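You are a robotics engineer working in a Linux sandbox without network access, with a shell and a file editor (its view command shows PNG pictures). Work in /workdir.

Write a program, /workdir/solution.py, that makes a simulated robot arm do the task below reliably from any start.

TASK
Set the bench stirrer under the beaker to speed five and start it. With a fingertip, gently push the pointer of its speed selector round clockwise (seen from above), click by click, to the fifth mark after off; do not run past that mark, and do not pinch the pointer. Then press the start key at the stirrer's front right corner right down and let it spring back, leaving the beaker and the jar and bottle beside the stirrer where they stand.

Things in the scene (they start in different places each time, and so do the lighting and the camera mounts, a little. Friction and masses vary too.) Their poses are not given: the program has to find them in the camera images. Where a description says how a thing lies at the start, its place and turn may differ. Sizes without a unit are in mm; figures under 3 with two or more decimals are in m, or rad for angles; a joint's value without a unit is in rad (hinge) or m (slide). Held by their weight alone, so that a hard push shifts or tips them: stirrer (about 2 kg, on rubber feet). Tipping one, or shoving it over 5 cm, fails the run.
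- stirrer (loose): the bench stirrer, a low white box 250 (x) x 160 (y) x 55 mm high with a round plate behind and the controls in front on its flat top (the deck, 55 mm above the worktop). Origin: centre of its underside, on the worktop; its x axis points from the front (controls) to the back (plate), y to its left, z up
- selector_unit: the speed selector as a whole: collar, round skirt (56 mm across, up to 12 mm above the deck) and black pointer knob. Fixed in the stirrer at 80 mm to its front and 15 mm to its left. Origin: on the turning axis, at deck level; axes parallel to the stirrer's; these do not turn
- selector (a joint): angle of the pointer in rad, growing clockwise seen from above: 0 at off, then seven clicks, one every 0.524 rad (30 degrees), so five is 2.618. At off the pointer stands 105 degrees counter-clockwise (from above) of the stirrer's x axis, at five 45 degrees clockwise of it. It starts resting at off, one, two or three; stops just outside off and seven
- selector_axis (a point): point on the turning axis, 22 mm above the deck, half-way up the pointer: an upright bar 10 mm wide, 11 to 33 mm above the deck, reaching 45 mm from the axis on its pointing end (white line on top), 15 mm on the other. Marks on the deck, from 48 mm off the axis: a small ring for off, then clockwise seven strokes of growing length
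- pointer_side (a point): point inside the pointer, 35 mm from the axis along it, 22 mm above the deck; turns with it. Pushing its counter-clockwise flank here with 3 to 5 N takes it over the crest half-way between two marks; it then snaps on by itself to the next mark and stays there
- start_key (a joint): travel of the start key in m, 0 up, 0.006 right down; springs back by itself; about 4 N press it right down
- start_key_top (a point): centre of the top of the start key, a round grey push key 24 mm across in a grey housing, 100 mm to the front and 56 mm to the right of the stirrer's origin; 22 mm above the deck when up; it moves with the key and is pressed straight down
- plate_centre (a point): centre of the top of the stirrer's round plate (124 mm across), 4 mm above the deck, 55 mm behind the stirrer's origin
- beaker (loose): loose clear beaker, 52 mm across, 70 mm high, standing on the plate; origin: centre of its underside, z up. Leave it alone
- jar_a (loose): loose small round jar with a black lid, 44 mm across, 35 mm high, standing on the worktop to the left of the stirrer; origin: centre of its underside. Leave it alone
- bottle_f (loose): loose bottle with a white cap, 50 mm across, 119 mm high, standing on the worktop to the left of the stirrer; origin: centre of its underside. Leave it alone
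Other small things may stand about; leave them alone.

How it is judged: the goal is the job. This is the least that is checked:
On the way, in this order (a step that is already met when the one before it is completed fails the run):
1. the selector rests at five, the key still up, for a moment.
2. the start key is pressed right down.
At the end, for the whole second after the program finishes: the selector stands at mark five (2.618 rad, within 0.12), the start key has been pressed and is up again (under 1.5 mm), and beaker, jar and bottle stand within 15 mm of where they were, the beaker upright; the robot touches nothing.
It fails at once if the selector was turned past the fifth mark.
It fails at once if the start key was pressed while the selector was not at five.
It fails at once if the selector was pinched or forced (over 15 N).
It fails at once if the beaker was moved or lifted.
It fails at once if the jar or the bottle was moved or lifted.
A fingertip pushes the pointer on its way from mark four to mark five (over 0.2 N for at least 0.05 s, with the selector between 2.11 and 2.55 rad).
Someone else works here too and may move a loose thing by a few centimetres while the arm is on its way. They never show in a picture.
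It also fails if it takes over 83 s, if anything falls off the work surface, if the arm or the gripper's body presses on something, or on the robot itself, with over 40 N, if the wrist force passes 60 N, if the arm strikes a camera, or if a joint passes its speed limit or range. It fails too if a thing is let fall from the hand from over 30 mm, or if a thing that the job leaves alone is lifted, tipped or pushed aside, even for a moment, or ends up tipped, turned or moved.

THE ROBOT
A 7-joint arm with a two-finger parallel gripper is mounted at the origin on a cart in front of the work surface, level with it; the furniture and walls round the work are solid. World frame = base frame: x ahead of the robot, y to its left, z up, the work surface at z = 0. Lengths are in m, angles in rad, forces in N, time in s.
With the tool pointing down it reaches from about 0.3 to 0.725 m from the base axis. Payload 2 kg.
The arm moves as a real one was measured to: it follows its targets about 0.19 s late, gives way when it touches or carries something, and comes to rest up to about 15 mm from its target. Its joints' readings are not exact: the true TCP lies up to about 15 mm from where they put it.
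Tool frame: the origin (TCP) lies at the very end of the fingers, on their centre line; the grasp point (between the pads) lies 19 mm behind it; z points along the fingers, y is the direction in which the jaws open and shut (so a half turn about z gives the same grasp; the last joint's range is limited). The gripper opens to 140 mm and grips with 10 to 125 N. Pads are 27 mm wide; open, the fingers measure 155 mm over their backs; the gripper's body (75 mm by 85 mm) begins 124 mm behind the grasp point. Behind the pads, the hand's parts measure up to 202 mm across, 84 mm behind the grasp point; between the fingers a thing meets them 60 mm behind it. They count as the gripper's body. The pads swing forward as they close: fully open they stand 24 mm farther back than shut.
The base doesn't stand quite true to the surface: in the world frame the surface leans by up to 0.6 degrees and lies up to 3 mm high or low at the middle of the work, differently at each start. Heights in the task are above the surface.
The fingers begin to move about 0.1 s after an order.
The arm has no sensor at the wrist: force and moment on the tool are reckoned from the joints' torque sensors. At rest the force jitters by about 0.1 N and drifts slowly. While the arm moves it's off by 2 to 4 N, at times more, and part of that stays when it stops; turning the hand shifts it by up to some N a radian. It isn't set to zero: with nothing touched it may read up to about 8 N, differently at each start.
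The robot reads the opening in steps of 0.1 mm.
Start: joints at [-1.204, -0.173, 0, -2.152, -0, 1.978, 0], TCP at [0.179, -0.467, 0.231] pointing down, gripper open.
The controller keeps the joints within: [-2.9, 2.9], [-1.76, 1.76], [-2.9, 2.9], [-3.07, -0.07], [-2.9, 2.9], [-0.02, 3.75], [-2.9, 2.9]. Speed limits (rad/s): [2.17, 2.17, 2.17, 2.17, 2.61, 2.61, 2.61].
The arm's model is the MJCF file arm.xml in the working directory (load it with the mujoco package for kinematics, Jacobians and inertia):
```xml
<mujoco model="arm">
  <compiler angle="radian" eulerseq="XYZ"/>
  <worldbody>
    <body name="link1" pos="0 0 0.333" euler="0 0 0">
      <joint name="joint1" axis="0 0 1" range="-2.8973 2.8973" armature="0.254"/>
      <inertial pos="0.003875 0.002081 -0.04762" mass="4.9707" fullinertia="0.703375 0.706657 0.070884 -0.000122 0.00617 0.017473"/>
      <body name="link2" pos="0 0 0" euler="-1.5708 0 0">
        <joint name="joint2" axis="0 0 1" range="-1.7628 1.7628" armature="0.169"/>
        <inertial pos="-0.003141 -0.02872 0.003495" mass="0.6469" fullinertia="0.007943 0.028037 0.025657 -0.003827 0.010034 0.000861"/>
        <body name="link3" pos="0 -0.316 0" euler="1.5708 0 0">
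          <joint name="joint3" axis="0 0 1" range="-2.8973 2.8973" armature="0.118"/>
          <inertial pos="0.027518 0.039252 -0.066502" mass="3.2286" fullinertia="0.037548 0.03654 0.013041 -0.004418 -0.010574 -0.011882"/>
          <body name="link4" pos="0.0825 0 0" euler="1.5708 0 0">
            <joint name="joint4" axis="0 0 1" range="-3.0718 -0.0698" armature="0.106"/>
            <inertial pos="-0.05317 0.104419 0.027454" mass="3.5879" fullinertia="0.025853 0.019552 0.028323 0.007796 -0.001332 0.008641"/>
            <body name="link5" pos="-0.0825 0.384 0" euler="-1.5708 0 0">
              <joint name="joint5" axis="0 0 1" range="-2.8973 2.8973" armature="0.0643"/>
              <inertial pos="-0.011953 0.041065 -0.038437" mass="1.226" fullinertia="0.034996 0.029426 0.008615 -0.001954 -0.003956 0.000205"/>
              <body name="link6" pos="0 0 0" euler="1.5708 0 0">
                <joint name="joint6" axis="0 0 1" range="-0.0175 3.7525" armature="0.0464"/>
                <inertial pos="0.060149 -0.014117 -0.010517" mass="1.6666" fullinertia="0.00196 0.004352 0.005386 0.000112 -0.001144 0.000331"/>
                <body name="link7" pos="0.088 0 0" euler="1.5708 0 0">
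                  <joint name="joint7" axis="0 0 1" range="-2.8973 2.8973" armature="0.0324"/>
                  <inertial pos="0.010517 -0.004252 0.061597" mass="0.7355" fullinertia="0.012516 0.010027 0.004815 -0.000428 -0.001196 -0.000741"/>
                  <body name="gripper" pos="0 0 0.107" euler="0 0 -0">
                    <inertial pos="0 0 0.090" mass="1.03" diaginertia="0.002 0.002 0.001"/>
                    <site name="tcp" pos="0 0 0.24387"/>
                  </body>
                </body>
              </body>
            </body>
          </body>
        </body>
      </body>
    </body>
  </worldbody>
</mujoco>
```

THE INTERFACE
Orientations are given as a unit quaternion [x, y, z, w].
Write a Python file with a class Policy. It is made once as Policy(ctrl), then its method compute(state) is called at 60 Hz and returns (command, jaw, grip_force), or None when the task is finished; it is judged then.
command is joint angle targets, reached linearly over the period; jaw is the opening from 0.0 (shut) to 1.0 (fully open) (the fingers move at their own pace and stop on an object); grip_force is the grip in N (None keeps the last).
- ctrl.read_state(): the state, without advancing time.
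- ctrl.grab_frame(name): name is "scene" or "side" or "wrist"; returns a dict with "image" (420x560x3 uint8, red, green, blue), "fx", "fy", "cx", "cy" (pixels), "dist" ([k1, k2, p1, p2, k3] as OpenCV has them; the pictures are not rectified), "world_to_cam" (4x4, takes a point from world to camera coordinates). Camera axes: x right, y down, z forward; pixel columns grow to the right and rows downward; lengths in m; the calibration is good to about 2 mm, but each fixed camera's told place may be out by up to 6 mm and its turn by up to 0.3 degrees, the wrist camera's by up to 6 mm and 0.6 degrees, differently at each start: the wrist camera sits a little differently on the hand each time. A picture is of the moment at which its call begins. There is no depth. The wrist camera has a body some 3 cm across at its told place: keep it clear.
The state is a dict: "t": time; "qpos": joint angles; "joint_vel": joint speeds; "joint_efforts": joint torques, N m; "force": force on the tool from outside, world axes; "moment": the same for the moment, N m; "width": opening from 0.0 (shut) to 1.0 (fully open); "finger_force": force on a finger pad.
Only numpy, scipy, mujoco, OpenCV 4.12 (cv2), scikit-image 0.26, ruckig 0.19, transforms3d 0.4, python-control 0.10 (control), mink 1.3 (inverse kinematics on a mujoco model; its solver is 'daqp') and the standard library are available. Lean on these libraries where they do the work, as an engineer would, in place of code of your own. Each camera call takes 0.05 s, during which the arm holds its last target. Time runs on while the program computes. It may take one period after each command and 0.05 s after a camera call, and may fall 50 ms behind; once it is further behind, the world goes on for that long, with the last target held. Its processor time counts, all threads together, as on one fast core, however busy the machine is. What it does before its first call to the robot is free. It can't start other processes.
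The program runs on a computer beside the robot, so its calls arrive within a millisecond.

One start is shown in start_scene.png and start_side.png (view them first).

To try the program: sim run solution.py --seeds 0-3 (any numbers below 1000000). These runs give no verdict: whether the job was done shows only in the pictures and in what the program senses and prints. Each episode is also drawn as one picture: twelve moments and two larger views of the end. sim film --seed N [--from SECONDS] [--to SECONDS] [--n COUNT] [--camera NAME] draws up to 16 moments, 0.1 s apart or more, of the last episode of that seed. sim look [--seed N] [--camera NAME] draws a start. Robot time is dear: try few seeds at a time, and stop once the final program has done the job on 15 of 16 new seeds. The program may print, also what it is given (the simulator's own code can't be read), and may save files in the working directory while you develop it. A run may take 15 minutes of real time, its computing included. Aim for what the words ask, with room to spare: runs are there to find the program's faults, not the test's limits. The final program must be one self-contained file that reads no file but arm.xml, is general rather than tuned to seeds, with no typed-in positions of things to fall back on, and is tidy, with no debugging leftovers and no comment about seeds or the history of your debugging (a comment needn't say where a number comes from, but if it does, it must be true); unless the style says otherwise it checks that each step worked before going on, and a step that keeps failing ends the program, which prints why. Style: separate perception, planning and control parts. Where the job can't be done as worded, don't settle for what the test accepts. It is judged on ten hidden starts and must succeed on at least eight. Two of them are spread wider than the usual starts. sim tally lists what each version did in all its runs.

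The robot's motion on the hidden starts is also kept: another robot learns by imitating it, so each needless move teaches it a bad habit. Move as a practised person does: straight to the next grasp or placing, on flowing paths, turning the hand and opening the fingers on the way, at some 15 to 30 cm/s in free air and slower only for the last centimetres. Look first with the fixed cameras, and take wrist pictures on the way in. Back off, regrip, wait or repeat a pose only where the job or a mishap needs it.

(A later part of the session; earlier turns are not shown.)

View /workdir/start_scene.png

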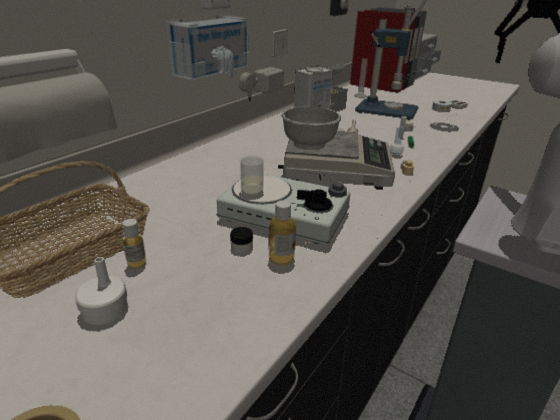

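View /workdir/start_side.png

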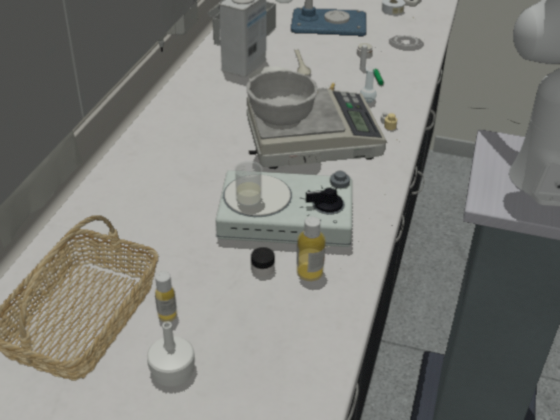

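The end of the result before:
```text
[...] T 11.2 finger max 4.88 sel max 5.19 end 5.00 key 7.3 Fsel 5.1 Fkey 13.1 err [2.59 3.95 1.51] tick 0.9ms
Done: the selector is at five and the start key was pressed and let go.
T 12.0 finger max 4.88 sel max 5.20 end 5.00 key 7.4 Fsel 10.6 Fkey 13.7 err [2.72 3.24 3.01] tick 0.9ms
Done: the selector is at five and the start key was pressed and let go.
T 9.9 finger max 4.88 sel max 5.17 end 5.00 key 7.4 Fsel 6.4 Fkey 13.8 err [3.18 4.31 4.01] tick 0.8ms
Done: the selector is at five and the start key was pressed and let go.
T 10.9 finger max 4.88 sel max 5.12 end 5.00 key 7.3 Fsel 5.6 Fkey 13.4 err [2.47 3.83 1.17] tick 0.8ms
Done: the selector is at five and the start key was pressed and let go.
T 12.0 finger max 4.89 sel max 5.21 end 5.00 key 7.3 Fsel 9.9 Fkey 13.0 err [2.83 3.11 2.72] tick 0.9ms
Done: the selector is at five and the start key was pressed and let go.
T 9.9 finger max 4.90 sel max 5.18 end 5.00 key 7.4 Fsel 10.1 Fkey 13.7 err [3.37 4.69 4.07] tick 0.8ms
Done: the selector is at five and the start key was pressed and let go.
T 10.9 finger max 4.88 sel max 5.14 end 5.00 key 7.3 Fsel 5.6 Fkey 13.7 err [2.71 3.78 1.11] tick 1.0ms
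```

```bash
cd /workdir; cat > dev/logtail.py <<'E'

import pickle,time
_P=Policy;_look=Perception.look
LOG=dict(fr=[],st=[],looks=[])
class _C:
    def __init__(s,c): s.c=c
    def read_state(s): return s.c.read_state()
    def grab_frame(s,n):
        st=s.c.read_state();F=s.c.grab_frame(n);LOG['fr'].append(dict(F,st=st,name=n));return F
def look(s):
    t=time.process_time();r=_look(s);LOG['looks'].append((LOG['fr'][-1]['st']['t'],r,s.dial.copy(),s.clicks,time.process_time()-t));return r
Perception.look=look
class Policy(_P):
    def __init__(s,c): super().__init__(_C(c))
    def compute(s,st):
        o=super().compute(st)
        if s.follower:
            if not LOG['st']: print('survey',np.round(s.eyes.dial*[1e3,1e3,1e3,57.3],1),s.eyes.clicks,'mount',np.round(s.eyes.mount.correction[:3,3]*1e3,1))
            LOG['st'].append(dict(st,hand=s.arm.hand,dial=s.eyes.dial,err=s.arm.error,ref=s.follower.pose,route=type(s.follower.route).__name__,cmd=o and o[0],integ=s.arm._integral.copy()))
        if o is None:
            n=f'/workdir/data/run_{time.time_ns()}.pkl';pickle.dump(LOG,open(n,'wb'));print(n)
            for t,r,d,c,ct in LOG['looks']: print('%.2f'%t,r,np.round(d*[1e3,1e3,1e3,57.3],1),'%.2f cpu %.3f'%(c,ct))
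        return o
E
cat > dev/show.py <<'E'
import sys;sys.path.insert(0,'/workdir')
import pickle,numpy as np,solution as S,cv2
np.set_printoptions(precision=1,suppress=True,linewidth=200)
L=pickle.load(open(sys.argv[1],'rb'));st=L['st'];n=int(sys.argv[2]) if len(sys.argv)>2 else 6
for a,s in list(zip(st,st[1:]))[::n]:
    l=S.to_local(s['dial'],s['hand'])
    if np.hypot(*l[:2])<.2: print('%.2f'%s['t'],s['route'][:4],l[:3]*1e3,'%.2f'%S.pushed_to(s['dial'],s['hand']),'e',s['err']*1e3,'I',s['integ']*1e3,'F',s['force'],'v %.0f'%(np.linalg.norm(s['hand'][:3]-a['hand'][:3])/(s['t']-a['t'])*1e3),'ff %.1f'%s['finger_force'])
w=[F['image'][:330,:,::-1] for F in L['fr'] if F['name']=='wrist'][1:];w+=[w[0]*0]*(-len(w)%3)
cv2.imwrite('/tmp/m.png',np.vstack([np.hstack(w[i:i+3]) for i in range(0,len(w),3)]))
E
cat solution.py dev/logtail.py > logged.py; sim run logged.py --seeds 0-1
```

```text
seed 0: ran (12.78 s, 0.15 s of it while the program computed)
  peaks (forces smoothed over 0.04 s; joint_speed as a share of its limit): {'wrist_N': 10.23, 'joint_speed': 0.36}
  printed:
    survey [412.5 400.   55.  -10.5] 1 mount [ 1.9  4.1 -1. ]
    Done: the selector is at five and the start key was pressed and let go.
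    /workdir/data/run_1799217948677723805.pkl
    4.33 True [426.7 398.6  67.2  -8.2] 2.00 cpu 0.053
    4.95 True [424.6 399.   66.2  -8.2] 1.99 cpu 0.037
    5.73 True [423.5 399.2  64.7  -8.1] 2.01 cpu 0.040
    6.60 True [424.  399.1  64.6  -8.3] 2.83 cpu 0.059
    7.85 True [424.9 398.7  64.4  -8.4] 4.83 cpu 0.037
    8.88 True [426.4 397.   64.3  -8.3] 5.02 cpu 0.033
seed 1: ran (12.8 s, 0.05 s of it while the program computed)
  peaks (forces smoothed over 0.04 s; joint_speed as a share of its limit): {'wrist_N': 11.05, 'joint_speed': 0.37}
  printed:
    survey [432.5 302.5  55.   19.5] 1 mount [-3.6  3.2 -0.2]
    Done: the selector is at five and the start key was pressed and let go.
    /workdir/data/run_1799217948833306899.pkl
    3.87 True [447.4 295.4  64.9  20.9] 0.97 cpu 0.051
    4.23 True [446.3 296.   64.4  20.9] 0.97 cpu 0.036
    4.87 True [445.3 296.5  64.4  21. ] 0.95 cpu 0.042
    5.73 True [444.5 296.8  63.7  21. ] 1.70 cpu 0.040
    6.60 True [444.6 296.9  63.7  21. ] 3.27 cpu 0.041
    7.75 True [445.6 297.4  63.7  20.7] 4.85 cpu 0.040
    8.78 True [447.5 295.   63.6  20.8] 5.02 cpu 0.031
seed 0 drawn, picture: /workdir/pics/film_10_0.png
seed 1 drawn, picture: /workdir/pics/film_10_1.png
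2 run
```

```bash
cd /workdir; python dev/show.py data/run_1799217948833306899.pkl 6; python dev/show.py data/run_1799217948677723805.pkl 6
```

View /tmp/m.png

View /workdir/pics/film_10_1.png

```text
2.87 Turn [ -92.  -175.9  161.2] 7.39 e [0.3 0.1 1.2] I [6.8 1.  2.9] F [-3.3  6.5  0.4] v 280 ff 0.0
2.97 Turn [ -84.4 -149.5  159.3] 7.43 e [ 1.3  0.3 -0.3] I [7.2 1.  3.1] F [-4.7  6.9  0.3] v 272 ff 0.0
3.07 Turn [ -76.6 -123.9  157.4] 7.47 e [ 1.8  1.  -1.6] I [7.8 1.3 2.6] F [-5.9  6.9  0.4] v 264 ff 0.0
3.17 Turn [-68.4 -99.1 154.7] 7.53 e [ 1.6  1.8 -2. ] I [8.5 1.9 1.9] F [-5.8  5.6 -0.4] v 262 ff 0.0
3.27 Turn [-60.  -74.8 150.8] 7.61 e [ 1.1  2.2 -1.3] I [9.  2.7 1.2] F [-7.7  5.1  1.2] v 259 ff 0.0
3.37 Turn [-51.8 -50.8 146.7] 7.76 e [ 0.8  2.1 -0.1] I [9.4 3.6 0.9] F [-6.3  7.6  0.3] v 252 ff 0.0
3.47 Turn [-44.1 -27.9 143. ] 8.04 e [0.6 1.8 0.8] I [9.6 4.4 1.1] F [-5.1  5.4 -0.8] v 237 ff 0.0
3.57 Turn [-37.   -6.9 140.1] 8.67 e [0.4 1.4 1.1] I [9.8 5.  1.5] F [-6.3  4.6  0.4] v 213 ff 0.0
3.67 Turn [-30.6  11.4 136.8] -1.88 e [-0.   0.8  0.9] I [9.9 5.4 1.9] F [-6.3  5.5  1.4] v 183 ff 0.0
3.77 Turn [-25.3  26.  131.4] -0.37 e [-0.6  0.5 -0.1] I [9.7 5.7 2.1] F [-7.4  8.1 -1.3] v 152 ff 0.0
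3.87 Turn [-30.6  52.1 107.1] -0.09 e [-1.3  0.2 -0.7] I [9.4 5.8 1.9] F [-7.2  5.6  1. ] v 534 ff 0.0
4.02 Turn [-28.1  55.8  95.3] 0.05 e [-2.3 -0.8 -0.5] I [8.7 5.6 1.7] F [-7.2  6.2  0.1] v 120 ff 0.0
4.12 Turn [-26.1  56.7  83.6] 0.14 e [-3.9 -2.  -1. ] I [7.3 5.  1. ] F [-4.9  4.   0.2] v 120 ff 0.0
4.22 Turn [-25.9  56.   71.7] 0.15 e [-3.9 -2.1 -0. ] I [5.7 4.1 0.8] F [-7.7  4.5 -2.3] v 115 ff 0.0
4.37 Turn [-24.7  51.   58.2] 0.16 e [ 0.8 -1.8  1.3] I [5.4 3.4 1.3] F [-8.2  5.  -1.6] v 84 ff 0.0
4.47 Turn [-22.4  47.1  51.8] 0.24 e [ 2.8 -1.5 -0.9] I [6.4 2.7 1.2] F [-7.4  3.5 -0.5] v 79 ff 0.0
4.57 Turn [-19.3  43.6  45.2] 0.39 e [ 0.1 -0.7 -2.2] I [7.  2.3 0.7] F [-5.1  5.  -0.6] v 83 ff 0.0
4.67 Turn [-17.6  41.7  37.3] 0.48 e [-2.9  0.8 -2. ] I [ 6.3  2.4 -0.3] F [-6.1  5.7 -0.4] v 84 ff 0.0
4.77 Turn [-17.8  41.5  28.8] 0.47 e [-3.   1.2 -0.2] I [ 5.   2.8 -0.7] F [-6.6  5.4  1.3] v 83 ff 0.0
4.87 Turn [-18.   40.5  19.1] 0.45 e [-1.7  2.2  1.6] I [ 4.1  3.4 -0.3] F [-6.   3.4  0.5] v 208 ff 0.0
5.02 Turn [-17.2  40.8  16.4] 0.46 e [-0.2  3.3  1. ] I [3.7 4.5 0.2] F [-5.1  5.   1.4] v 19 ff 0.0
5.12 Turn [-15.4  41.7  16.2] 0.53 e [1.9 4.6 0.8] I [4.2 6.3 0.6] F [-5.9  5.9  1.1] v 35 ff 0.0
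5.22 Turn [-10.3  44.3  17.6] 0.77 e [ 1.1  3.1 -0.6] I [4.9 7.9 0.6] F [-5.4  6.7 -0.4] v 72 ff 0.0
5.32 Turn [-4.3 46.9 18.3] 1.02 e [-0.3  0.9 -1.3] I [4.9 8.5 0.1] F [-7.6  5.2  2.9] v 45 ff 1.4
5.42 Turn [-1.  48.  17.1] 1.13 e [ 1.   0.4 -0.1] I [ 5.1  8.8 -0.1] F [-7.5  3.4  1.7] v 36 ff 1.2
5.52 Turn [ 2.6 49.1 16.4] 1.24 e [ 2.3 -0.5  0.6] I [ 5.8  8.8 -0. ] F [-6.1  5.6  0.8] v 41 ff 0.9
5.62 Turn [ 7.3 50.3 15.8] 1.39 e [ 2.7 -2.3  1.2] I [6.9 8.2 0.4] F [-8.   4.9 -0.3] v 54 ff 0.6
5.72 Turn [13.7 50.2 15.9] 1.62 e [ 1.  -3.9  1.1] I [7.7 6.9 0.9] F [-5.9  5.7 -1.3] v 71 ff 0.1
5.87 Turn [24.5 45.7 17.4] 2.09 e [-3.3 -3.9  0.4] I [6.7 5.2 1. ] F [-6.7  8.  -1.2] v 55 ff 1.3
5.97 Turn [27.8 44.  17.3] 2.22 e [-2.2 -3.9  0.4] I [5.6 3.6 1.2] F [-6.4  8.4  0.5] v 27 ff 1.1
6.07 Turn [29.8 43.  17.5] 2.28 e [-0.8 -4.3  0. ] I [5.1 2.  1.3] F [-2.1 10.2 -0.7] v 22 ff 1.0
6.17 Turn [32.2 41.1 17.6] 2.37 e [ 0.  -4.4 -0.6] I [5.  0.2 1.2] F [-4.9  8.1  0.2] v 38 ff 0.9
6.27 Turn [35.4 36.8 17.6] 2.59 e [-0.3 -3.2 -0.6] I [ 4.9 -1.3  0.9] F [-4.4  8.8 -1. ] v 63 ff 0.4
6.37 Turn [38.4 29.9 17.2] 2.93 e [-1.7  0.2 -0.2] I [ 4.5 -1.9  0.8] F [-1.1  6.  -1.6] v 82 ff 0.0
6.47 Turn [41.4 24.2 17. ] 3.21 e [-2.7  2.1 -0. ] I [ 3.5 -1.1  0.8] F [-1.3  7.2 -2. ] v 43 ff 1.2
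6.57 Turn [43.  22.5 16.9] 3.27 e [-1.3  0.6  0.1] I [ 2.7 -0.6  0.8] F [-1.   9.  -0.4] v 15 ff 0.8
6.72 Turn [44.8 20.2 17. ] 3.33 e [ 0.9 -2.7 -0. ] I [ 2.8 -1.3  0.8] F [-1.2  8.  -1.5] v 26 ff 1.0
6.82 Turn [46.4 16.4 17. ] 3.48 e [ 1.2 -3.7  0. ] I [ 3.3 -2.6  0.8] F [-0.9 10.3 -1.2] v 54 ff 0.7
6.92 Turn [48.2  9.5 16.9] 3.79 e [-0.8 -0.8  0.1] I [ 3.3 -3.5  0.9] F [ 0.8  6.7 -0.4] v 84 ff 0.1
7.02 Turn [49.4  1.2 16.7] 4.15 e [-2.8  2.6  0.3] I [ 2.5 -3.   0.9] F [-0.6  5.4 -0.6] v 68 ff 1.3
7.12 Turn [49.7 -2.4 16.5] 4.27 e [-2.5  1.9  0.5] I [ 1.4 -1.9  1.1] F [-1.   6.7  1.2] v 19 ff 0.6
7.22 Turn [49.9 -3.6 16.5] 4.28 e [-1.7 -1.2  0.5] I [ 0.6 -1.9  1.3] F [2.5 6.3 0.6] v 13 ff 0.8
7.32 Turn [50.2 -4.9 16.6] 4.31 e [-1.6 -3.4  0.4] I [-0.  -3.   1.5] F [0.8 6.9 1.2] v 13 ff 1.0
7.42 Turn [50.4 -6.5 16.5] 4.36 e [-2.3 -2.8  0.5] I [-0.8 -4.3  1.7] F [-1.7  6.4  0.4] v 20 ff 0.8
7.52 Turn [50.3 -8.9 16.1] 4.44 e [-2.7 -2.3  0.9] I [-1.8 -5.2  2. ] F [-0.3  6.4  2.6] v 29 ff 0.7
7.62 Turn [ 49.9 -12.   15.4] 4.57 e [-3.2 -1.6  1.6] I [-3.  -6.   2.5] F [ 1.4  6.  -0.8] v 36 ff 0.4
7.72 Turn [ 48.7 -15.6  14.6] 4.73 e [-3.1 -0.2  2.4] I [-4.3 -6.3  3.3] F [2.2 4.3 1.1] v 39 ff 0.0
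7.87 KeyR [ 45.1 -18.4  14.3] 4.94 e [-1.7  2.2  2.8] I [-5.2 -5.7  4.5] F [ 2.5  3.4 -0.9] v 14 ff 0.0
7.97 KeyR [ 44.8 -18.5  15.2] 4.95 e [-1.5  2.4  1.8] I [-5.8 -4.7  5.4] F [3.6 1.6 0. ] v 13 ff 0.0
8.07 KeyR [ 45.  -18.4  16.8] 4.95 e [-1.6  2.3  0.5] I [-6.4 -3.8  5.8] F [1.7 3.9 0.7] v 18 ff 0.0
8.17 KeyR [ 44.1 -18.6  19.7] 4.98 e [-0.9  2.7  0.7] I [-6.9 -2.8  5.9] F [ 3.4  4.1 -0.5] v 42 ff 0.0
8.27 KeyR [ 42.7 -18.5  25.9] 5.03 e [0.5 3.2 3.2] I [-6.9 -1.6  6.8] F [-0.5  3.1 -1.7] v 81 ff 0.0
8.37 KeyR [ 42.2 -17.8  36.9] 5.03 e [1.3 2.7 3.5] I [-6.5 -0.4  8.2] F [0.4 3.1 0.4] v 130 ff 0.0
8.47 KeyR [ 41.6 -17.7  50.6] 5.05 e [1.6 2.4 2.1] I [-5.9  0.6  9.3] F [1.  4.5 1.8] v 134 ff 0.0
8.57 KeyR [ 38.  -19.7  62. ] 5.28 e [-1.3 -4.7 -2.5] I [-5.9 -0.   9.2] F [2.2 3.8 0.4] v 110 ff 0.0
8.67 KeyR [ 30.9 -26.1  67.5] 5.84 e [-3.9 -9.  -6. ] I [-7.1 -3.1  7.2] F [2.  4.3 1.1] v 137 ff 0.0
8.77 KeyR [ 15.9 -38.9  65.9] 6.70 e [-1.6 -4.9 -3.9] I [-8.3 -6.1  5.2] F [ 3.9  6.9 -0. ] v 235 ff 0.0
8.92 KeyR [-11.3 -58.8  59.5] 7.43 e [4.2 6.1 1.6] I [-7.1 -4.6  5.3] F [ 0.2  3.3 -1.5] v 201 ff 0.0
9.02 KeyR [-21.6 -67.7  56.6] 7.55 e [3.4 5.  0.8] I [-5.6 -2.4  5.9] F [ 2.  -0.2 -1. ] v 92 ff 0.0
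9.12 KeyR [-24.8 -69.6  52.7] 7.59 e [ 3.3  2.5 -4.2] I [-4.4 -1.1  5.3] F [0.9 1.6 0.7] v 51 ff 0.0
9.22 KeyR [-25.8 -69.7  47. ] 7.60 e [ 5.6  1.3 -6.8] I [-2.5 -0.3  2.8] F [1.2 4.5 0.9] v 61 ff 0.0
9.32 KeyR [-25.5 -69.7  39.9] 7.60 e [ 5.6  0.7 -4.6] I [-0.2  0.   0.5] F [1.3 4.8 0.8] v 77 ff 0.0
9.42 KeyR [-24.4 -69.7  32.6] 7.58 e [ 4.6  0.4 -1.6] I [ 1.8  0.2 -0.6] F [ 1.9  3.5 -1.5] v 68 ff 0.0
9.52 KeyR [-23.4 -70.1  27.1] 7.55 e [3.5 0.4 2.3] I [ 3.4  0.4 -0.4] F [2.3 4.5 0.3] v 46 ff 0.0
9.62 KeyR [-23.1 -70.7  24.4] 7.54 e [3.  0.8 3.4] I [4.7 0.6 1. ] F [2.  5.1 0.5] v 17 ff 0.0
9.72 KeyR [-22.8 -71.1  24.2] 7.53 e [2.6 1.1 1.6] I [5.8 1.  2. ] F [1.8 5.1 1.2] v 10 ff 0.0
9.82 KeyR [-21.8 -71.1  24.9] 7.51 e [ 1.7  0.7 -0.9] I [6.6 1.4 2. ] F [-0.1  4.   1.1] v 11 ff 0.0
9.92 KeyR [-21.1 -71.   24.7] 7.49 e [ 1.   0.4 -2.6] I [7.1 1.6 1.2] F [-0.6  3.8 -0.1] v 11 ff 0.0
10.02 KeyR [-20.3 -70.9  22.9] 7.48 e [ 0.3  0.  -2.6] I [7.4 1.6 0.1] F [ 0.7  3.4 -0.5] v 26 ff 0.0
10.12 KeyR [-19.9 -70.9  19.8] 7.47 e [-0.  -0.1 -1.4] I [ 7.4  1.6 -0.6] F [1.1 3.8 1.9] v 30 ff 0.9
10.22 KeyR [-19.9 -70.9  17.6] 7.47 e [-0.1 -0.1 -1. ] I [ 7.4  1.5 -1. ] F [2.7 2.6 1.6] v 17 ff 1.4
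10.32 KeyR [-19.9 -70.9  16.6] 7.47 e [-0.1 -0.1 -1.9] I [ 7.3  1.5 -1.6] F [1.2 3.3 2.6] v 6 ff 1.6
10.42 KeyR [-19.8 -70.9  16. ] 7.47 e [-0.1 -0.2 -3.1] I [ 7.3  1.4 -2.6] F [0.9 3.  3.5] v 8 ff 1.7
10.52 Rout [-19.8 -70.9  15. ] 7.47 e [-0.2 -0.2 -4. ] I [ 7.2  1.3 -4.1] F [-0.3  4.  11.4] v 1 ff 5.3
10.62 Rout [-19.8 -70.9  15. ] 7.47 e [-0.2 -0.2 -6. ] I [ 7.2  1.2 -6.1] F [-0.2  4.1 10.5] v 1 ff 5.1
10.72 Rout [-19.8 -70.9  15. ] 7.47 e [-0.1 -0.2 -7.3] I [ 7.1  1.2 -8.9] F [-0.3  3.8 10.6] v 0 ff 5.1
10.82 Rout [-19.8 -70.9  15. ] 7.47 e [-0.2 -0.2 -5.6] I [  7.1   1.1 -11.5] F [-0.1  3.8 10.7] v 1 ff 5.1
10.92 Rout [-19.7 -70.9  15.3] 7.47 e [-0.3 -0.2  1.1] I [  6.8   1.  -12.1] F [-0.   3.9  6.1] v 4 ff 3.0
11.02 Rout [-19.3 -70.8  16.1] 7.46 e [-0.6 -0.4 10.9] I [ 6.7  0.9 -9.4] F [1.1 4.  2.1] v 21 ff 1.7
11.12 Rout [-17.7 -70.7  21.9] 7.43 e [-2.  -1.1 16.1] I [ 6.1  0.6 -3.5] F [ 1.1  3.4 -3.7] v 97 ff 0.1
11.22 Rout [-13.7 -70.3  35.2] 7.35 e [-5.6 -2.8 13.4] I [ 4.5 -0.3  2.5] F [ 1.2  2.5 -2. ] v 157 ff 0.0
11.32 Rout [-11.9 -70.2  50.6] 7.31 e [-7.3 -3.6  4.8] I [ 1.7 -1.6  6. ] F [3.5 5.8 0.9] v 143 ff 0.0
11.42 Rout [-13.2 -70.3  61.3] 7.33 e [-6.1 -3.  -4.4] I [-0.9 -3.   5.7] F [2.5 2.9 0.4] v 82 ff 0.0
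3.37 Turn [  29.9 -176.4  160.4] 6.21 e [ 0.2  1.4 -0.7] I [8.5 2.8 1.4] F [ -6.  -11.4  -2.8] v 279 ff 0.0
3.47 Turn [  23.  -149.6  156.7] 6.22 e [ 0.9  1.4 -0.1] I [8.7 3.4 1.3] F [-7.4 -8.2 -1.4] v 277 ff 0.0
3.57 Turn [  16.5 -123.2  153.7] 6.24 e [ 1.3  1.4 -0.1] I [9.2 3.9 1.3] F [ -6.2 -11.   -1.8] v 271 ff 0.0
3.67 Turn [ 10.8 -97.2 151.2] 6.26 e [ 1.1  1.5 -0.5] I [9.7 4.5 1.2] F [-6.2 -9.8 -1. ] v 263 ff 0.0
3.77 Turn [  5.6 -72.1 148.6] 6.27 e [ 0.6  1.7 -0.8] I [10.   5.2  0.9] F [ -4.1 -13.3  -1.2] v 254 ff 0.0
3.87 Turn [  0.7 -47.6 145.7] 6.31 e [-0.1  1.6 -0.6] I [10.1  5.8  0.6] F [ -4.5 -10.6  -3.5] v 247 ff 0.0
3.97 Turn [ -3.9 -24.2 142.4] 6.39 e [-0.7  1.1  0.1] I [9.9 6.4 0.6] F [ -3.6 -11.2  -3.6] v 236 ff 0.0
4.07 Turn [ -8.4  -2.5 138.9] 6.79 e [-1.2  0.2  1.3] I [9.5 6.6 0.9] F [ -3.6 -11.1  -2. ] v 213 ff 0.0
4.17 Turn [-12.6  15.7 134.5] 2.24 e [-1.1 -0.4  1.8] I [9.  6.5 1.6] F [ -3.7 -10.2  -2.9] v 175 ff 0.0
4.27 Turn [-16.6  28.7 128.3] 0.54 e [-0.1  0.2  1.1] I [8.8 6.5 2.1] F [ -2.7 -11.8  -3.2] v 135 ff 0.0
4.42 Turn [-31.8  40.8 102.1] -0.34 e [-0.3  0.6 -0.6] I [8.8 6.7 2.2] F [-2.9 -9.9 -2.2] v 126 ff 0.0
4.52 Turn [-31.1  44.3  90.2] -0.23 e [-1.6 -0.3 -2.5] I [8.4 6.8 1.8] F [ -3.6 -12.4  -1.1] v 122 ff 0.0
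4.62 Turn [-29.3  46.6  78.5] -0.11 e [-3.7 -2.3 -0.9] I [7.3 6.2 1.1] F [ -5.  -11.4  -1.7] v 120 ff 0.0
4.72 Turn [-27.5  47.4  66.9] -0.02 e [-4.1 -2.8  0.3] I [5.6 5.1 1. ] F [ -2.5 -11.7  -1.1] v 113 ff 0.0
4.82 Turn [-25.1  46.6  56.6] 0.06 e [-2.3 -1.4  1.1] I [4.4 4.3 1.3] F [ -2.6 -12.3  -2.6] v 98 ff 0.0
4.92 Turn [-21.7  45.8  48.9] 0.17 e [ 0.3  0.2 -0.3] I [4.  4.1 1.5] F [ -2.4 -10.9  -2.5] v 76 ff 0.0
5.07 Turn [-12.3  44.3  44. ] 0.60 e [3.5 2.7 0.1] I [5.1 4.9 1.3] F [ -4.3 -11.8  -2.7] v 61 ff 0.0
5.17 Turn [-5.  45.3 44.2] 0.97 e [3.5 2.1 1.2] I [6.6 5.9 1.7] F [ -6.1 -12.5  -0.1] v 84 ff 0.0
5.27 Turn [ 2.5 47.5 44.7] 1.30 e [-0.   0.4  0.3] I [7.1 6.4 2. ] F [ -4.3 -11.   -0.9] v 66 ff 0.0
5.37 Turn [ 6.  47.8 41.4] 1.45 e [-1.8  0.3 -2.3] I [6.6 6.5 1.5] F [-5.5 -9.7  0.1] v 57 ff 0.0
5.47 Turn [ 6.7 48.1 34.2] 1.46 e [-2.3  0.1 -3.8] I [5.8 6.6 0.2] F [-6.2 -9.1 -1.2] v 81 ff 0.0
5.57 Turn [ 7.2 48.8 25.9] 1.47 e [-2.8 -0.5 -2.3] I [ 4.7  6.5 -1.1] F [ -5.7 -10.3  -2.4] v 81 ff 0.0
5.67 Turn [ 7.3 49.  19. ] 1.46 e [-2.7 -0.8  2.2] I [ 3.6  6.2 -1. ] F [ -3.  -10.8  -2. ] v 58 ff 0.0
5.82 Turn [ 8.6 48.6 16.4] 1.49 e [-0.2 -1.4  2.6] I [3.  5.7 0.3] F [-7.2 -8.6 -3. ] v 7 ff 0.0
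5.92 Turn [10.2 47.8 16.7] 1.55 e [ 3.  -2.2  1.9] I [3.6 5.  1.1] F [ -6.2 -11.7  -2.4] v 27 ff 0.0
6.02 Turn [14.  45.7 17.1] 1.73 e [ 3.  -1.   1.4] I [4.9 4.3 1.8] F [-7.8 -7.4 -2.8] v 55 ff 0.0
6.12 Turn [19.7 42.5 17.9] 2.04 e [ 1.1  0.9 -0.3] I [5.7 4.4 2. ] F [-7.4 -7.5 -4.1] v 68 ff 1.3
6.22 Turn [23.6 40.5 17.8] 2.22 e [ 0.6  1.  -0.8] I [5.9 4.9 1.7] F [-6.9 -7.8 -2.9] v 32 ff 1.2
6.32 Turn [25.8 39.7 17.7] 2.28 e [ 1.9 -0.8 -0.7] I [6.4 4.9 1.4] F [-9.2 -4.2 -1.2] v 21 ff 1.1
6.42 Turn [28.2 38.4 17.7] 2.36 e [ 2.7 -2.3 -0.7] I [7.4 4.2 1.1] F [-10.9  -4.9  -2.4] v 36 ff 1.0
6.52 Turn [32.3 35.3 17.6] 2.58 e [ 1.8 -2.  -0.6] I [8.3 3.3 0.8] F [-8.8 -4.9 -2.8] v 63 ff 0.5
6.67 Turn [41.  27.8 17.7] 3.04 e [-2.6  1.1 -0.6] I [8.3 3.  0.6] F [-7.7 -2.9 -2.3] v 21 ff 0.7
6.77 Turn [44.7 24.6 17.7] 3.19 e [-4.   0.9 -0.5] I [6.8 3.6 0.4] F [-9.7 -3.9 -3.7] v 28 ff 0.9
6.87 Turn [45.8 23.7 17.5] 3.20 e [-3.4 -2.2 -0.4] I [5.4 3.1 0.2] F [-8.8  0.  -1.6] v 13 ff 0.4
6.97 Turn [47.3 22.5 17. ] 3.22 e [-3.2 -5.3  0.1] I [4.1 1.5 0.1] F [-8.7 -1.  -0.6] v 23 ff 1.0
7.07 Turn [49. 20. 16.] 3.30 e [-3.7 -6.9  1. ] I [ 2.7 -1.1  0.3] F [-8.1  1.2 -0.7] v 42 ff 1.0
7.17 Turn [50.9 14.4 15.3] 3.52 e [-4.5 -5.5  1.7] I [ 1.  -3.7  0.9] F [-5.   1.2 -0.3] v 73 ff 0.6
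7.27 Turn [51.8  5.2 14.5] 3.92 e [-4.  -0.7  2.5] I [-0.7 -4.8  1.7] F [-5.3  0.5 -0.6] v 108 ff 0.0
7.37 Turn [51.5 -2.3 14.3] 4.23 e [-3.2  2.3  2.7] I [-2.1 -4.2  2.9] F [-4.7  1.4 -3. ] v 50 ff 1.2
7.47 Turn [50.8 -4.9 15.1] 4.32 e [-2.9  0.4  1.9] I [-3.3 -3.6  3.8] F [-1.   0.2 -4.7] v 21 ff 1.0
7.57 Turn [49.7 -6.1 16.1] 4.37 e [-2.5 -1.3  0.9] I [-4.4 -3.9  4.3] F [-2.3  1.9 -3.1] v 19 ff 0.9
7.67 Turn [48.5 -7.8 16.7] 4.46 e [-1.2 -0.4  0.3] I [-5.1 -4.3  4.5] F [-1.7  2.3 -3.2] v 26 ff 0.8
7.77 Turn [ 46.9 -11.   16.8] 4.62 e [0.1 0.6 0.2] I [-5.3 -4.2  4.6] F [-2.   1.5 -3. ] v 39 ff 0.4
7.92 KeyR [ 42.8 -15.8  16.6] 4.94 e [2.6 1.8 0.6] I [-4.8 -3.7  4.7] F [-3.1  1.5 -3.3] v 9 ff 0.0
8.02 KeyR [ 41.5 -17.4  16.5] 5.05 e [3.2 1.6 0.6] I [-3.6 -3.   5. ] F [-4.1  0.4 -1.8] v 9 ff 0.1
8.12 KeyR [ 41.7 -17.5  16.9] 5.04 e [2.9 1.6 0.3] I [-2.4 -2.4  5.1] F [-3.   1.4 -2.1] v 5 ff 0.0
8.22 KeyR [ 42.3 -17.5  17.9] 5.01 e [2.4 1.6 0.4] I [-1.3 -1.7  5.2] F [-4.4  0.8 -2.2] v 20 ff 0.0
8.32 KeyR [ 44.  -16.2  21.8] 4.89 e [0.5 0.6 2.5] I [-0.7 -1.2  5.8] F [-4.7  0.2 -2.1] v 65 ff 0.0
8.42 KeyR [ 45.9 -14.2  30.2] 4.74 e [-1.6 -1.1  4.5] I [-1.1 -1.4  7.4] F [-5.4  0.3 -3.1] v 106 ff 0.0
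8.52 KeyR [ 46.  -14.1  43. ] 4.73 e [-1.8 -1.2  3.7] I [-1.8 -2.   9. ] F [-3.7 -0.4 -2.4] v 137 ff 0.0
8.62 KeyR [ 43.2 -17.   56.5] 4.95 e [-3.2 -1.6  0.9] I [-2.5 -2.4 10. ] F [-3.4 -0.5 -2.3] v 138 ff 0.0
8.72 KeyR [ 37.3 -23.4  65.9] 5.44 e [-8.3 -3.7 -5. ] I [-5.1 -3.6  8.9] F [-1.9  0.5 -1.4] v 129 ff 0.0
8.82 KeyR [ 25.3 -35.5  67.9] 6.25 e [-7.3 -1.4 -6.1] I [-8.5 -4.7  6.5] F [-4.2  2.7 -1.6] v 210 ff 0.0
8.97 KeyR [ -2.5 -55.9  62.4] 7.22 e [ 2.6  4.5 -0.7] I [-9.2 -3.8  5.1] F [-3.9 -1.2 -2.3] v 211 ff 0.0
9.07 KeyR [-16.6 -65.8  58.4] 7.46 e [3.9 3.3 1.1] I [-7.3 -2.   5.5] F [-5.7 -2.  -1.2] v 144 ff 0.0
9.17 KeyR [-23.5 -70.9  54.7] 7.54 e [ 3.   1.9 -0.2] I [-5.9 -1.   5.7] F [-4.3  1.2 -1.4] v 68 ff 0.0
9.27 KeyR [-25.4 -73.1  49. ] 7.55 e [ 4.9  2.1 -5.2] I [-4.4 -0.2  4.3] F [-4.5  1.6  0.1] v 64 ff 0.0
9.37 KeyR [-26.1 -73.9  42.9] 7.55 e [ 6.5  2.  -5.1] I [-2.   0.6  2.2] F [-2.8  1.4 -3.4] v 63 ff 0.0
9.47 KeyR [-25.5 -73.6  36.3] 7.55 e [ 5.8  1.8 -3.1] I [0.5 1.4 0.6] F [-3.2 -0.8 -3.3] v 66 ff 0.0
9.57 KeyR [-23.9 -73.   30.6] 7.52 e [ 4.2  1.4 -0.4] I [ 2.4  2.  -0.1] F [-5.2  0.3 -2.4] v 54 ff 0.0
9.67 KeyR [-22.8 -73.   26.4] 7.50 e [3.  1.6 2.5] I [3.8 2.6 0.5] F [-5.1 -1.9 -1.4] v 35 ff 0.0
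9.77 KeyR [-22.2 -73.2  24.5] 7.49 e [2.5 1.9 2.3] I [4.9 3.3 1.5] F [-4.4 -1.3 -2.4] v 10 ff 0.0
9.87 KeyR [-21.9 -72.9  24.5] 7.49 e [2.2 1.6 0.4] I [5.8 4.  2. ] F [-4.  -0.9 -1.8] v 8 ff 0.0
9.97 KeyR [-21.3 -72.3  24.8] 7.48 e [ 1.5  1.1 -1.7] I [6.5 4.6 1.7] F [-4.7 -2.4 -0.4] v 10 ff 0.0
10.07 KeyR [-20.7 -71.6  23.7] 7.48 e [ 0.8  0.5 -2.4] I [7.  4.8 0.8] F [-4.4 -0.2 -1.4] v 20 ff 0.0
10.17 KeyR [-20.6 -71.4  21.3] 7.48 e [ 0.6  0.4 -1.9] I [ 7.2  5.  -0.1] F [-3.3  1.  -0.2] v 24 ff 0.9
10.27 KeyR [-20.5 -71.4  19.1] 7.48 e [ 0.6  0.3 -1.6] I [ 7.5  5.1 -0.8] F [-4.7 -1.4  0.2] v 19 ff 1.4
10.37 KeyR [-20.5 -71.4  17.7] 7.48 e [ 0.5  0.3 -2. ] I [ 7.7  5.3 -1.5] F [-5.9 -0.6  2.4] v 12 ff 1.7
10.47 KeyR [-20.4 -71.3  16.8] 7.47 e [ 0.5  0.2 -2.9] I [ 7.9  5.4 -2.5] F [-6.6  0.5  5.9] v 2 ff 4.4
10.57 Rout [-20.4 -71.3  16.8] 7.47 e [ 0.5  0.2 -4.8] I [ 8.1  5.5 -4.1] F [-7.3  0.3  5.8] v 1 ff 4.1
10.67 Rout [-20.4 -71.3  16.7] 7.47 e [ 0.5  0.2 -6.7] I [ 8.3  5.5 -6.5] F [-7.3 -0.1  7.3] v 1 ff 4.7
10.77 Rout [-20.4 -71.3  16.7] 7.47 e [ 0.5  0.2 -6.7] I [ 8.5  5.6 -9.3] F [-7.6 -0.1  7.6] v 1 ff 4.7
10.87 Rout [-20.3 -71.2  16.8] 7.47 e [ 0.4  0.1 -2.8] I [  7.9   5.2 -10.3] F [-8.3 -0.3  6.6] v 3 ff 4.0
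10.97 Rout [-20.1 -71.   17.2] 7.47 e [ 0.1 -0.1  6.2] I [ 7.9  5.2 -9.4] F [-6.6 -0.2  0.9] v 7 ff 1.8
11.07 Rout [-19.1 -69.8  20.4] 7.46 e [-1.1 -1.1 14. ] I [ 7.7  5.  -4.9] F [-6.8 -1.2 -2.4] v 64 ff 1.1
11.17 Rout [-16.  -66.3  30.9] 7.44 e [-4.7 -4.  14.4] I [6.5 3.9 1.1] F [-4.4 -0.2 -5.2] v 142 ff 0.0
11.27 Rout [-13.7 -63.7  45.6] 7.42 e [-7.3 -6.3  8.2] I [3.9 1.7 5.5] F [-5.5  1.3 -2.2] v 149 ff 0.0
11.37 Rout [-14.2 -64.3  57.8] 7.42 e [-6.7 -5.8 -1. ] I [ 1.1 -0.8  6.7] F [-4.8 -0.3 -0.7] v 104 ff 0.0
```

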